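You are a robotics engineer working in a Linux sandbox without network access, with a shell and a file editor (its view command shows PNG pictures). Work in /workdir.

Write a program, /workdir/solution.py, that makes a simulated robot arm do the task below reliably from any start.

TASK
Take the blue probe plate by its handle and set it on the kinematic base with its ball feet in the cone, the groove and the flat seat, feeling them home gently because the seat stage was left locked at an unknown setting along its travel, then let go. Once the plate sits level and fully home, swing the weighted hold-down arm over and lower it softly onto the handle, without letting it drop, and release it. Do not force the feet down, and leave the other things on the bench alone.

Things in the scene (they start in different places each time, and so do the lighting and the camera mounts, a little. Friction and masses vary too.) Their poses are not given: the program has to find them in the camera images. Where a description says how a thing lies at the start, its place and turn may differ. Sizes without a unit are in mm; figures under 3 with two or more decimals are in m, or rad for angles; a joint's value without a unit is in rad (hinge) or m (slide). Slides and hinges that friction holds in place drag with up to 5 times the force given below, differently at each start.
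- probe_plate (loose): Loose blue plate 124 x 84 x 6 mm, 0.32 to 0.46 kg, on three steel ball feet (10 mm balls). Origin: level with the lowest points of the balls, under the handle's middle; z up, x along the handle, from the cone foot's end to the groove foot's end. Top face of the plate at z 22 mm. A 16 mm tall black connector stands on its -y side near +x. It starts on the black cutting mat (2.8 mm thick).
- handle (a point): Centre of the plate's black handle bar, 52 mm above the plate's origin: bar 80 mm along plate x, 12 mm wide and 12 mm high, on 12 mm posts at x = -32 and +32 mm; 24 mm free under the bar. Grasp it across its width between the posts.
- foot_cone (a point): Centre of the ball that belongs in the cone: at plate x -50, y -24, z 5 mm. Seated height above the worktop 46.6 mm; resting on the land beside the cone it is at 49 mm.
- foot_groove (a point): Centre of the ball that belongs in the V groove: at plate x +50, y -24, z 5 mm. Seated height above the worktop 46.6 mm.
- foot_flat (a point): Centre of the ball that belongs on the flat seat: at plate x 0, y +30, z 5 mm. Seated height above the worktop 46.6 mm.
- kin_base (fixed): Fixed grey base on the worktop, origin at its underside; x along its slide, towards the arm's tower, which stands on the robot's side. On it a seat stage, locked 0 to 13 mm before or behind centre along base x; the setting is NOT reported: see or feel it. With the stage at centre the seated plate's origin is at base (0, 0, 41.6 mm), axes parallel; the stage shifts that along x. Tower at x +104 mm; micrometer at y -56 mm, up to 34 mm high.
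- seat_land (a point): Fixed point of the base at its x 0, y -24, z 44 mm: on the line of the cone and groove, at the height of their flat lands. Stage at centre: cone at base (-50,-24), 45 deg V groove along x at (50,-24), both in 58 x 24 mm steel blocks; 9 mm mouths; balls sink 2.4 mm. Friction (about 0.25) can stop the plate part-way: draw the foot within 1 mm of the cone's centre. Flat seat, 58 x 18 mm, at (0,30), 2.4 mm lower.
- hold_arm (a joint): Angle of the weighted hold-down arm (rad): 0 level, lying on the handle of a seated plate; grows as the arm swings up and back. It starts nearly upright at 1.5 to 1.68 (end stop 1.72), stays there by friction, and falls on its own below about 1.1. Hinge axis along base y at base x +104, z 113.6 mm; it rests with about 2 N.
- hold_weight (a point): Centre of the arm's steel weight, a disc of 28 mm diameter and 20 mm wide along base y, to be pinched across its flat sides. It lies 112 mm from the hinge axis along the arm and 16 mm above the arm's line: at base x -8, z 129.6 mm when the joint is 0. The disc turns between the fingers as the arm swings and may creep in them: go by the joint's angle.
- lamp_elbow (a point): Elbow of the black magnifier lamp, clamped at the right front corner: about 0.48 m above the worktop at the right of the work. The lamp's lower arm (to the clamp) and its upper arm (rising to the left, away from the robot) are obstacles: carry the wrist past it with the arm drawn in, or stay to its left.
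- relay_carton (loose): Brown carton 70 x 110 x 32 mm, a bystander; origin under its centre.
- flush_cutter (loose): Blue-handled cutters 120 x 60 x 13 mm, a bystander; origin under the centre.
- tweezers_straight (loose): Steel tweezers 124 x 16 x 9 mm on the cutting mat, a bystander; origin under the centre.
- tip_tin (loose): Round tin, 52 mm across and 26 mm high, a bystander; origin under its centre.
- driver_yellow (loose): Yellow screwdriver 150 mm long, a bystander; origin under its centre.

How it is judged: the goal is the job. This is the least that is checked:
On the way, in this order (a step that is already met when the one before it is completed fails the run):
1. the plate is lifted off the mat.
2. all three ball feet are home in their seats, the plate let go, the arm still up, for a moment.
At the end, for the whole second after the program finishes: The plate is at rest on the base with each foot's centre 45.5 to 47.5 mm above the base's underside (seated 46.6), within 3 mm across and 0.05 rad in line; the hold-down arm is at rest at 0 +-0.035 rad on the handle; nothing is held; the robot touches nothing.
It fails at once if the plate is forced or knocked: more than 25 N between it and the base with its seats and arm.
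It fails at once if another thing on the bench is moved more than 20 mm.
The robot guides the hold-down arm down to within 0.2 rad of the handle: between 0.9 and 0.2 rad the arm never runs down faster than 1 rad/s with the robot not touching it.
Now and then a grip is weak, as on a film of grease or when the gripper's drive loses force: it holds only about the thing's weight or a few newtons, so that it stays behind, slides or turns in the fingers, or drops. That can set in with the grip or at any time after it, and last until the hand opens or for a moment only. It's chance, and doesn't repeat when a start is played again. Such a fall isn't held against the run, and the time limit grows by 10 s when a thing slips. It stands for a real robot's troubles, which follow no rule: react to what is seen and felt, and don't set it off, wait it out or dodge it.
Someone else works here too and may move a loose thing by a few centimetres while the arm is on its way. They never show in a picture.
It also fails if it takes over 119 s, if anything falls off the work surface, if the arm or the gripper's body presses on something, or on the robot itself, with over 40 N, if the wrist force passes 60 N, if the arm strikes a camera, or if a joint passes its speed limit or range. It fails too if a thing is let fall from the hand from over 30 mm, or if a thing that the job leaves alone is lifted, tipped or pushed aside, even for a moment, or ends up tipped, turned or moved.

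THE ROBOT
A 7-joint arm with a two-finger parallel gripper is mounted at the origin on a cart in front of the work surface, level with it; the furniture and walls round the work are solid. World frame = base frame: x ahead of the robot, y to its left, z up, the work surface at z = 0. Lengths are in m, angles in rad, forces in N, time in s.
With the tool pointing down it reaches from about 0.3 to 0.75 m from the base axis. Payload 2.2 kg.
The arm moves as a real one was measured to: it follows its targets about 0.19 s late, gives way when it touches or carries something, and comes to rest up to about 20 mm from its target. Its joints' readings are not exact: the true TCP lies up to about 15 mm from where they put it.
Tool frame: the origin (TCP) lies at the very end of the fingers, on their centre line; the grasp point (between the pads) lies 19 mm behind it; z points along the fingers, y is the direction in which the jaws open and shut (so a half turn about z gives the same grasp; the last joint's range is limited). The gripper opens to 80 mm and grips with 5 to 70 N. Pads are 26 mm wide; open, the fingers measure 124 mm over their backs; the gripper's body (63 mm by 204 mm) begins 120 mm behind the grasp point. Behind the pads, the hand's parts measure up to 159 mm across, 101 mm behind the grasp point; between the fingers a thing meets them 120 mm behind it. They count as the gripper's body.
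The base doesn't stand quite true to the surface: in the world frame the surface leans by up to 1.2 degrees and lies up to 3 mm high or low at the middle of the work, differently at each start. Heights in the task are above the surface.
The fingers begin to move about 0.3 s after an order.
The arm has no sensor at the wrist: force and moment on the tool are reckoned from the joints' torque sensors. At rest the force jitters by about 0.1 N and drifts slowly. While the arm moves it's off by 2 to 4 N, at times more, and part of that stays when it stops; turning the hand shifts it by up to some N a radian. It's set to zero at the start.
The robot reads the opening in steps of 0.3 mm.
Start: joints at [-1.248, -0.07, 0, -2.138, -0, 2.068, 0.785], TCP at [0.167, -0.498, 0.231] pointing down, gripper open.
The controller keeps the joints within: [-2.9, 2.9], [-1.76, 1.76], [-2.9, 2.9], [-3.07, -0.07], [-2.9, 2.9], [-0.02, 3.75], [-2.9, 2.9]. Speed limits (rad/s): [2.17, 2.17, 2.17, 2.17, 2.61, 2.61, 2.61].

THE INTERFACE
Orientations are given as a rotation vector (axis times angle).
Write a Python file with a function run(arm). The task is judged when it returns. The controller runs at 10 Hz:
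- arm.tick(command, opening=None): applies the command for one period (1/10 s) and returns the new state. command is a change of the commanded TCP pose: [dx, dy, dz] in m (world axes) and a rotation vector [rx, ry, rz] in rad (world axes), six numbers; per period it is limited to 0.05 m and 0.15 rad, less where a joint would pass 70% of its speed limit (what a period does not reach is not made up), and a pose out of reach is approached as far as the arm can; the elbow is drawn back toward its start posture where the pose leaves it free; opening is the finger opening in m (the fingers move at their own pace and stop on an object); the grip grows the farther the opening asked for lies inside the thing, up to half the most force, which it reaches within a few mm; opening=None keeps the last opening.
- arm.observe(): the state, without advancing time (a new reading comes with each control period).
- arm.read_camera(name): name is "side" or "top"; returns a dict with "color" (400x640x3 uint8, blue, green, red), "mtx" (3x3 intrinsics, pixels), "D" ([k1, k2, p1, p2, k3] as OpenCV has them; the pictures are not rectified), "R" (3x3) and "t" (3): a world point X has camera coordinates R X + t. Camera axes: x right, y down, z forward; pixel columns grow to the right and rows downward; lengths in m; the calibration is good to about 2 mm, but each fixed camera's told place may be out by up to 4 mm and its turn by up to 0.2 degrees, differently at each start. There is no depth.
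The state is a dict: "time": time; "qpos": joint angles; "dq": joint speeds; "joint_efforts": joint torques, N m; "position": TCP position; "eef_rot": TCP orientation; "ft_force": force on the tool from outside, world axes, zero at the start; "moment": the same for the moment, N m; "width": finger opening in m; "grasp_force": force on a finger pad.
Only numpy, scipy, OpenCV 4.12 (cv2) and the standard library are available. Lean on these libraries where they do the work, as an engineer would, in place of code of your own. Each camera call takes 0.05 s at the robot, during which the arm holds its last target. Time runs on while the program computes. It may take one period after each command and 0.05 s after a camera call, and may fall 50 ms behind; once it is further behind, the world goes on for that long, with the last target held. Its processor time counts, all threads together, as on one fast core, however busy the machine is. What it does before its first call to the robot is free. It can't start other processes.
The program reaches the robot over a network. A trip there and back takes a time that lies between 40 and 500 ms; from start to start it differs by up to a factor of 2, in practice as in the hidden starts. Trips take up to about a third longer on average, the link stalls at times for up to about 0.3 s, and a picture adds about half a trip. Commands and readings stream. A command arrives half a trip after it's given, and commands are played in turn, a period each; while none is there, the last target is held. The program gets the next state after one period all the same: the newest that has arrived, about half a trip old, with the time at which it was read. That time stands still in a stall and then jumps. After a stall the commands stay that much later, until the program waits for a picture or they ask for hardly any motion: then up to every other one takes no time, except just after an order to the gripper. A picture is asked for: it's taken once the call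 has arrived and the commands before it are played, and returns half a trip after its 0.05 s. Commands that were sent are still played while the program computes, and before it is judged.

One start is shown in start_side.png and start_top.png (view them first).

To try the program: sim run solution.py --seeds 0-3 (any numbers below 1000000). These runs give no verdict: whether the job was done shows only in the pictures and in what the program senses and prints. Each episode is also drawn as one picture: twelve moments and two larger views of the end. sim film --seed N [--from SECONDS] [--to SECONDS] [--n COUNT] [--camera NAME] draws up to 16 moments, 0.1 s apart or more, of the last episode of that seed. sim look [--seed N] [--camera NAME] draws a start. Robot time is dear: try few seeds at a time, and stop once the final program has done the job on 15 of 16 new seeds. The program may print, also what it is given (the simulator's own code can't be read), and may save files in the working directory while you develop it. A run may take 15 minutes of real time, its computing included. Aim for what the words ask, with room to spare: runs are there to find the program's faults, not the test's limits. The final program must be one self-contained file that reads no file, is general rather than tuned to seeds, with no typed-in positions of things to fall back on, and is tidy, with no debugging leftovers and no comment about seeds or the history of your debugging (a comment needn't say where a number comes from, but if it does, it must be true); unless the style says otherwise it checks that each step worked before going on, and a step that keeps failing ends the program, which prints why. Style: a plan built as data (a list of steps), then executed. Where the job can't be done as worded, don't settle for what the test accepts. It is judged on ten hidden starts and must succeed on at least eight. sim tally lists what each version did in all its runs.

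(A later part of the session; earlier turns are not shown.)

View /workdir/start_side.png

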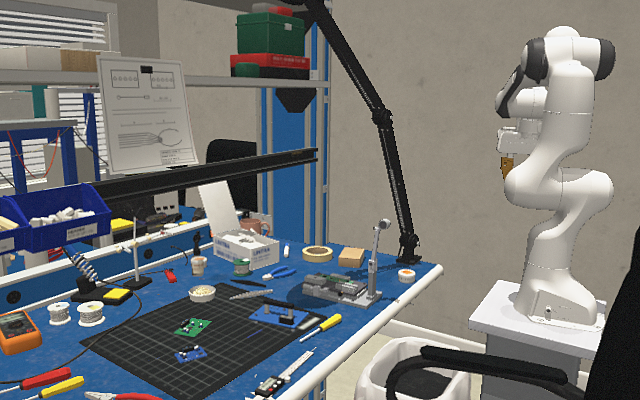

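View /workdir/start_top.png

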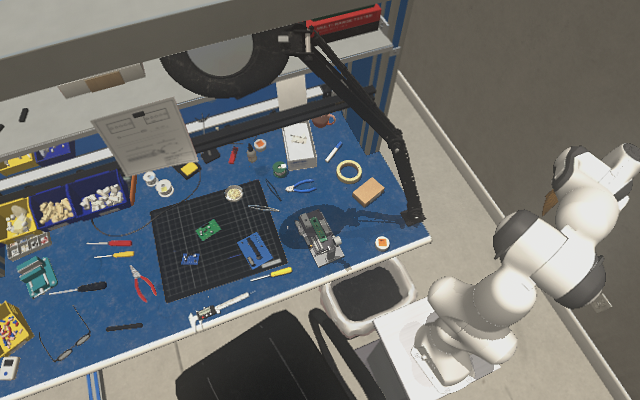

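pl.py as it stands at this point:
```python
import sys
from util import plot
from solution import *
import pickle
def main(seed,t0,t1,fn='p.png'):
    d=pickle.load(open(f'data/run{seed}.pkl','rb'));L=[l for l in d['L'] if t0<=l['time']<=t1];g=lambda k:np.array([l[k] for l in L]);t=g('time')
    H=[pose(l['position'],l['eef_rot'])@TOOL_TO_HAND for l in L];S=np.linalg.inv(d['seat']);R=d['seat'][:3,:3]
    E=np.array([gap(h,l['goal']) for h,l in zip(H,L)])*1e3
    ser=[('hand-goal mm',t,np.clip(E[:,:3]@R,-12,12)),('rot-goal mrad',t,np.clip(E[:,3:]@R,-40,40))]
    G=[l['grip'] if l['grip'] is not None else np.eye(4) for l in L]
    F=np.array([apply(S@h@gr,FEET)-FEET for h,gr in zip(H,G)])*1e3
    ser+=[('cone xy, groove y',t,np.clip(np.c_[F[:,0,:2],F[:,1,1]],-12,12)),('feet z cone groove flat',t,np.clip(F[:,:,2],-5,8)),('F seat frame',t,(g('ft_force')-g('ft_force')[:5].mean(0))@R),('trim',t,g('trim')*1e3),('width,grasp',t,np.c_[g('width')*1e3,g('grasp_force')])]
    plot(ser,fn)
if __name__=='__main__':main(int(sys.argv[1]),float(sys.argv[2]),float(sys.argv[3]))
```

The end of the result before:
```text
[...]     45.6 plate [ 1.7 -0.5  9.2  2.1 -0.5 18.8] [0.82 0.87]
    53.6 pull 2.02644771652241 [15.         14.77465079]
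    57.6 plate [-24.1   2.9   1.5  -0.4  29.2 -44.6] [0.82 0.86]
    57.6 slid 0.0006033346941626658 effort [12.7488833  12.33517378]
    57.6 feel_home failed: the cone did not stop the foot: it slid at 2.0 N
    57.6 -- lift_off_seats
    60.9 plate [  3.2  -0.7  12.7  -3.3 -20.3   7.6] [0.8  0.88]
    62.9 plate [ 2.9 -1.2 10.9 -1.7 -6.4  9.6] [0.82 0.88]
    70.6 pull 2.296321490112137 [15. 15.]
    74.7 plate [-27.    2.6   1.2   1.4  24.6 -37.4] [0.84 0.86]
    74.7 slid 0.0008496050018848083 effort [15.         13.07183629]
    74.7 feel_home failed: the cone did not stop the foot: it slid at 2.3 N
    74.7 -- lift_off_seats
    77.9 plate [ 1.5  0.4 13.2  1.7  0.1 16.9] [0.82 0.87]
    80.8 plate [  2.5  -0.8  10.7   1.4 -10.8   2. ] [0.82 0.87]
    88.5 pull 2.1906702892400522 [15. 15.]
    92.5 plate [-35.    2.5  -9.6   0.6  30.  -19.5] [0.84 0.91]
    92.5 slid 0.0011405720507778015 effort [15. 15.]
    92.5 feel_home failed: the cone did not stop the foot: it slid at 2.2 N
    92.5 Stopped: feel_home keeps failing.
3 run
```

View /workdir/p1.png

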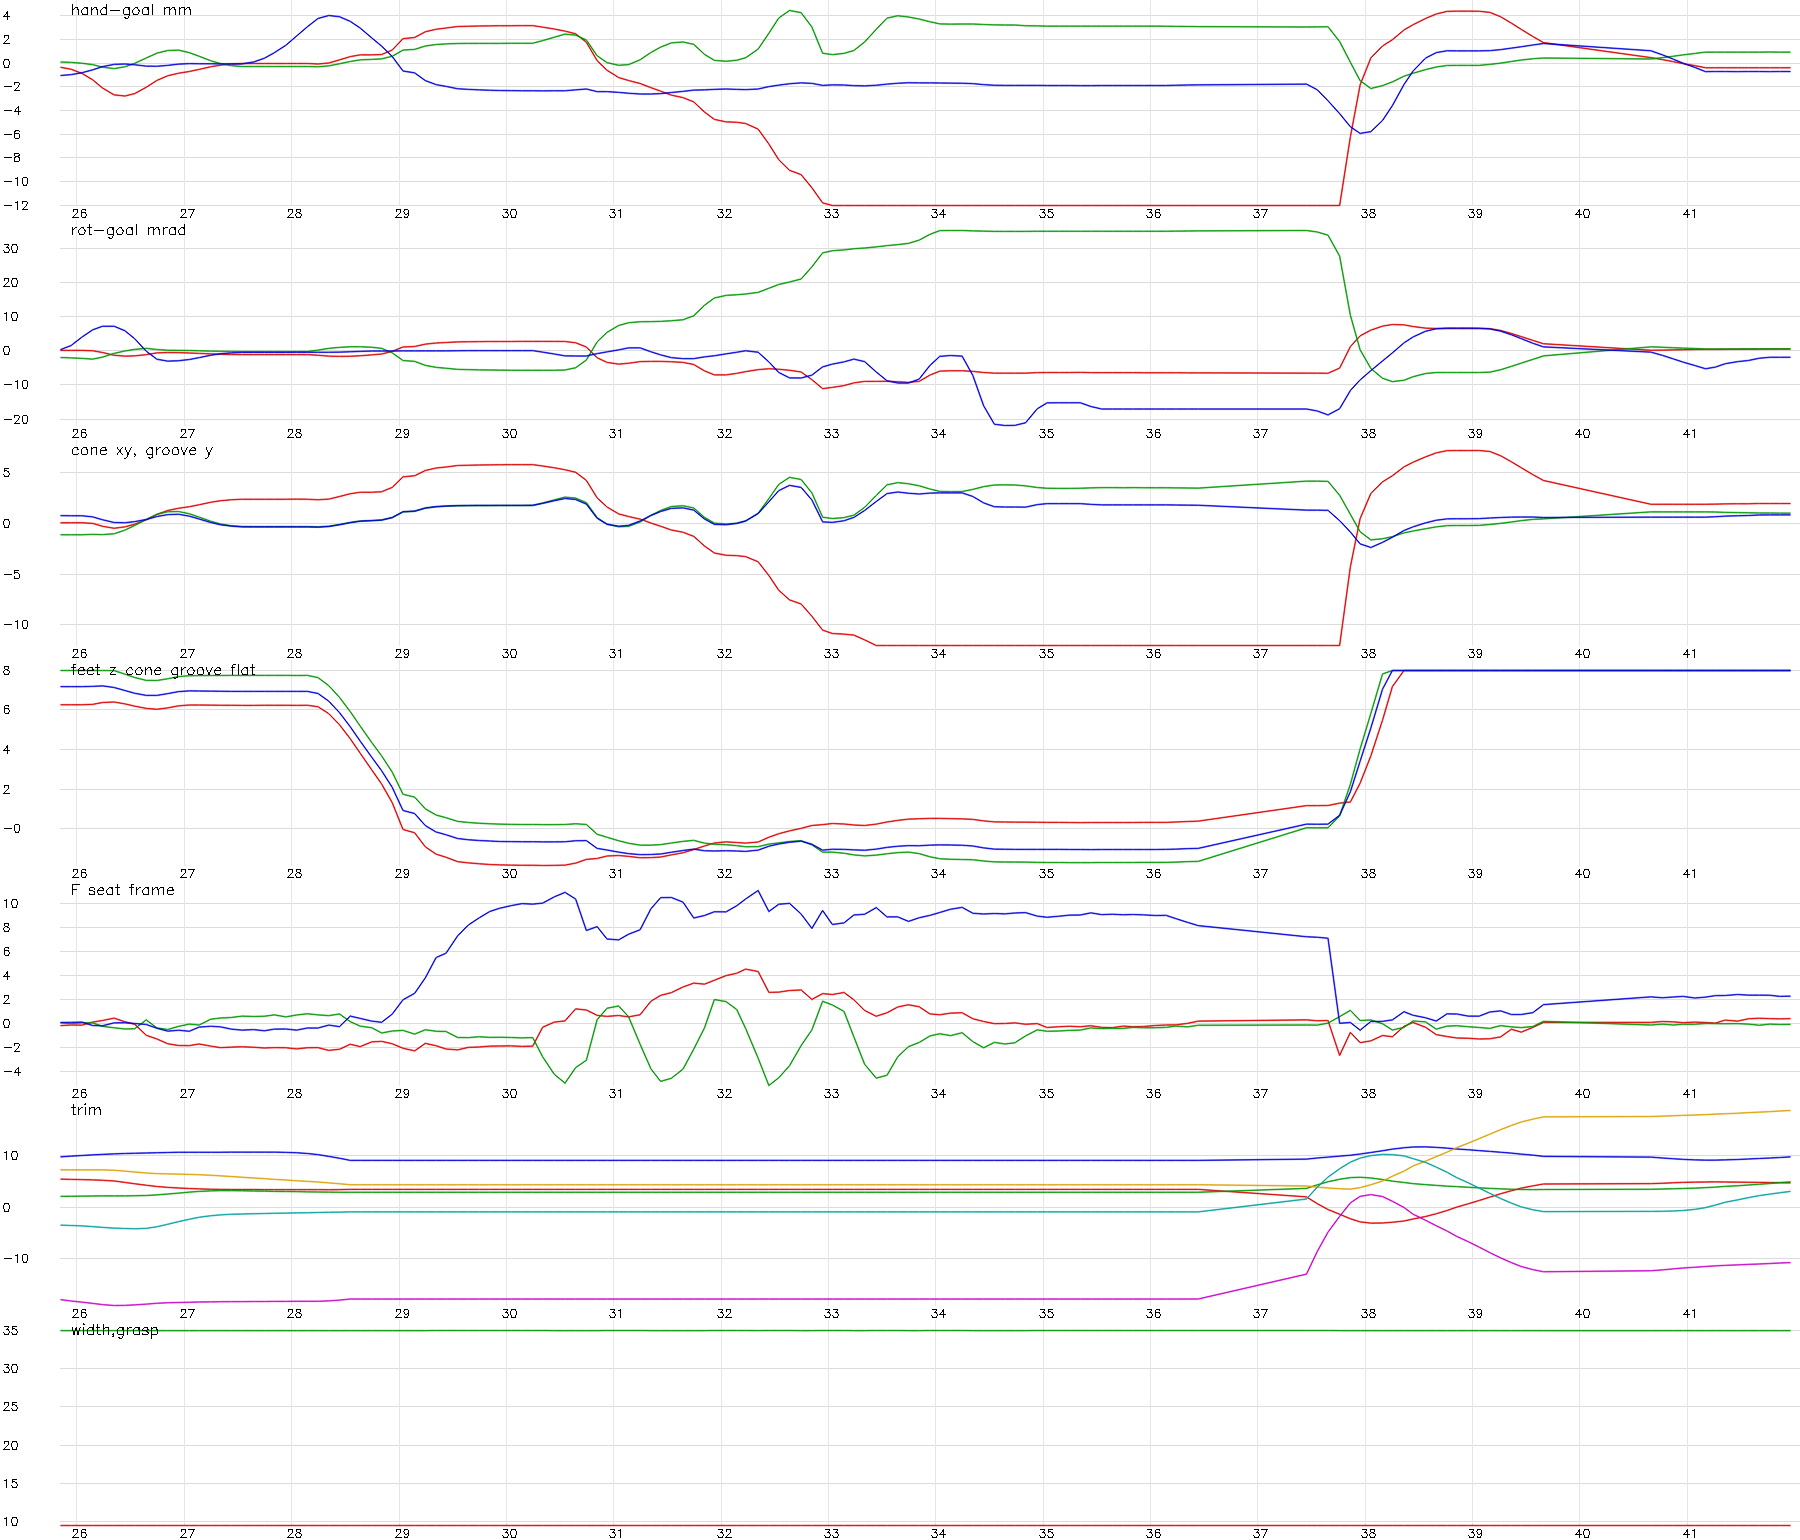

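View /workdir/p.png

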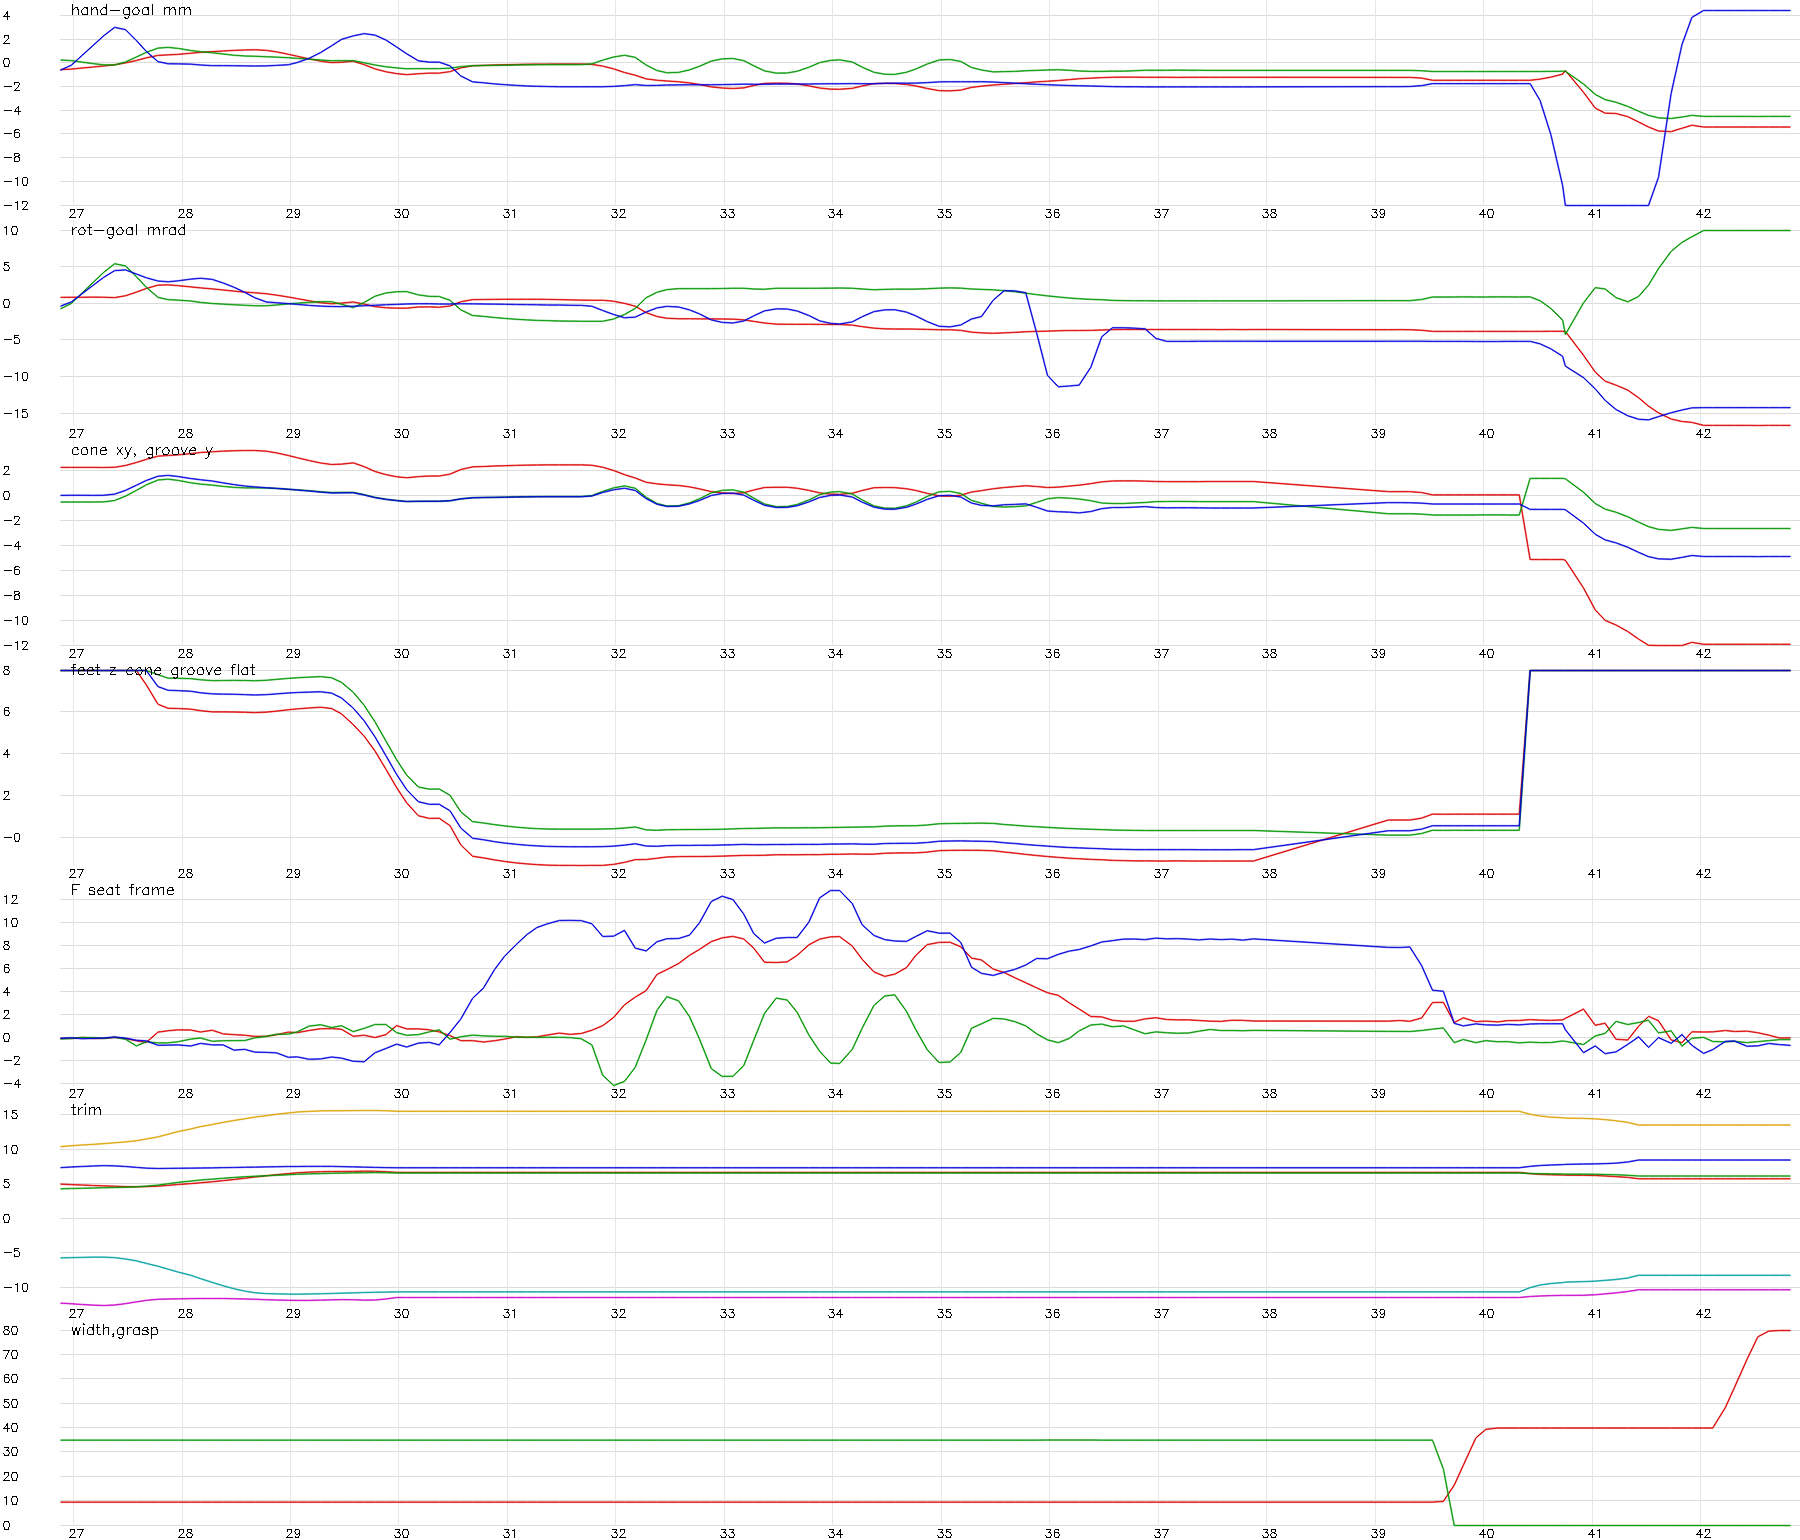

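```bash
cd /workdir; grep -E "in hand" g.log | tail -12; python3 pl.py 8 27 58; python3 - <<'E'
import pickle,numpy as np
np.set_printoptions(suppress=True,precision=2,linewidth=200)
for seed,t0,t1 in (6,29,38),(8,29,36):
    d=pickle.load(open(f'data/run{seed}.pkl','rb'));R=d['seat'][:3,:3];L=[l for l in d['L'] if t0<l['time']<t1]
    F=np.array([l['ft_force'] for l in L])@R;M=np.array([l['moment'] for l in L])@R;F-=F[0];M-=M[0]
    print(np.linalg.lstsq(F,M,rcond=None)[0].T)
    print(np.c_[[l['time'] for l in L],F,M][::4])
E
```

View /workdir/p.png

```text
    23.7 in hand [  2.1   1.7 -34.   -0.1   1.2 -18.8]
    27.3 in hand [  1.5   1.  -33.2   0.1   8.6  -6. ]
    39.0 in hand [  1.2   1.6 -32.9   8.9   5.1  -5.7]
    42.7 in hand [  1.4   1.7 -33.8  -0.1   8.7 -11.3]
    45.6 in hand [  0.6   1.3 -33.2   0.2  22.1   5.8]
    57.6 in hand [  0.7   2.2 -32.9  10.8  19.6 -14.6]
    60.9 in hand [  0.7   2.2 -34.3   0.4  11.8  -9.4]
    62.9 in hand [  0.2   2.8 -33.5   0.1  20.   -0.6]
    74.7 in hand [  0.2   4.9 -34.2   6.4   5.  -17.1]
    77.9 in hand [ -0.9   5.7 -35.4   0.1  16.4  -2.9]
    80.8 in hand [ -1.2   5.8 -34.9   0.   20.4  -2.3]
    92.5 in hand [ -0.8   7.2 -35.5  15.9   0.1  -8.1]
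[[ 0.01  0.32  0.01]
 [-0.31  0.01  0.01]
 [ 0.    0.   -0.  ]]
[[29.06  0.    0.    0.    0.    0.    0.  ]
 [29.47  0.29  0.53 -0.1   0.04 -0.01  0.03]
 [29.88 -0.18  0.63  0.73  0.18 -0.04  0.11]
 [30.27  0.24 -0.    1.26  0.11 -0.12 -0.03]
 [30.68 -0.69 -0.29  5.08 -0.03  0.28  0.  ]
 [31.07 -0.36 -0.46  9.72 -0.02  0.17 -0.04]
 [31.48 -0.05 -0.47 11.82 -0.04  0.09 -0.06]
 [31.88  0.61 -3.77 10.43 -1.05 -0.04 -0.09]
 [32.27  3.64 -0.7   9.18 -0.13 -0.94 -0.04]
 [32.67  6.69  1.32 10.55  0.53 -1.84 -0.09]
 [33.08  8.34 -3.85 13.64 -1.02 -2.45 -0.06]
 [33.48  6.08  2.92 10.28  1.1  -1.72 -0.03]
 [33.88  8.1  -1.68 13.78 -0.3  -2.53  0.02]
 [34.27  6.36  0.31 11.45  0.35 -2.04  0.1 ]
 [34.67  5.64  1.77 10.01  0.84 -1.8   0.03]
 [35.08  7.83 -2.61 10.73 -0.72 -2.36  0.02]
 [35.48  5.51  1.16  7.06  0.47 -1.55 -0.13]
 [35.88  3.88 -0.17  8.53  0.12 -1.02 -0.05]
 [36.27  2.04  0.08  9.31  0.15 -0.43  0.01]
 [36.67  0.98  0.52 10.2   0.24 -0.09 -0.08]
 [37.08  1.13 -0.08 10.23  0.03 -0.17 -0.02]
 [37.48  1.    0.2  10.21  0.09 -0.13 -0.01]
 [37.88  1.01  0.12 10.22  0.1  -0.15 -0.01]]
[[ 0.02  0.25 -0.04]
 [-0.2   0.04 -0.02]
 [ 0.03  0.05  0.  ]]
[[29.09  0.    0.    0.    0.    0.    0.  ]
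 [29.49  0.15  0.14 -0.16  0.02  0.    0.03]
 [29.89  0.45  0.71  0.23 -0.01 -0.01  0.07]
 [30.29 -0.25  0.95  2.11 -0.1   0.05  0.07]
 [30.69 -1.02  0.97  2.92 -0.13  0.19  0.04]
 [31.09 -1.21  0.46  6.23 -0.27  0.23  0.04]
 [31.49 -0.81  0.63  9.26 -0.29  0.09  0.05]
 [31.89 -0.82  0.46  9.93 -0.31  0.06  0.04]
 [32.29  1.6  -2.02  9.01 -0.8  -0.63  0.01]
 [32.68  6.22  3.94  8.14  0.8  -1.32  0.36]
 [33.09  5.12 -1.63  8.47 -0.64 -1.    0.2 ]
 [33.49  3.15  1.2   8.07 -0.07 -0.62  0.06]
 [33.89  3.59  2.91  9.17  0.28 -0.73  0.36]
 [34.29  3.8  -0.29  9.25 -0.58 -0.89  0.07]
 [34.69  2.85  3.23  8.11  0.9  -0.83  0.2 ]
 [35.09  1.88 -2.72  8.76 -0.9  -0.83 -0.08]
 [35.49  1.34 -1.01  8.79 -0.36 -0.76 -0.11]
 [35.89  1.43 -0.05  8.63 -0.27 -0.74 -0.04]]
```

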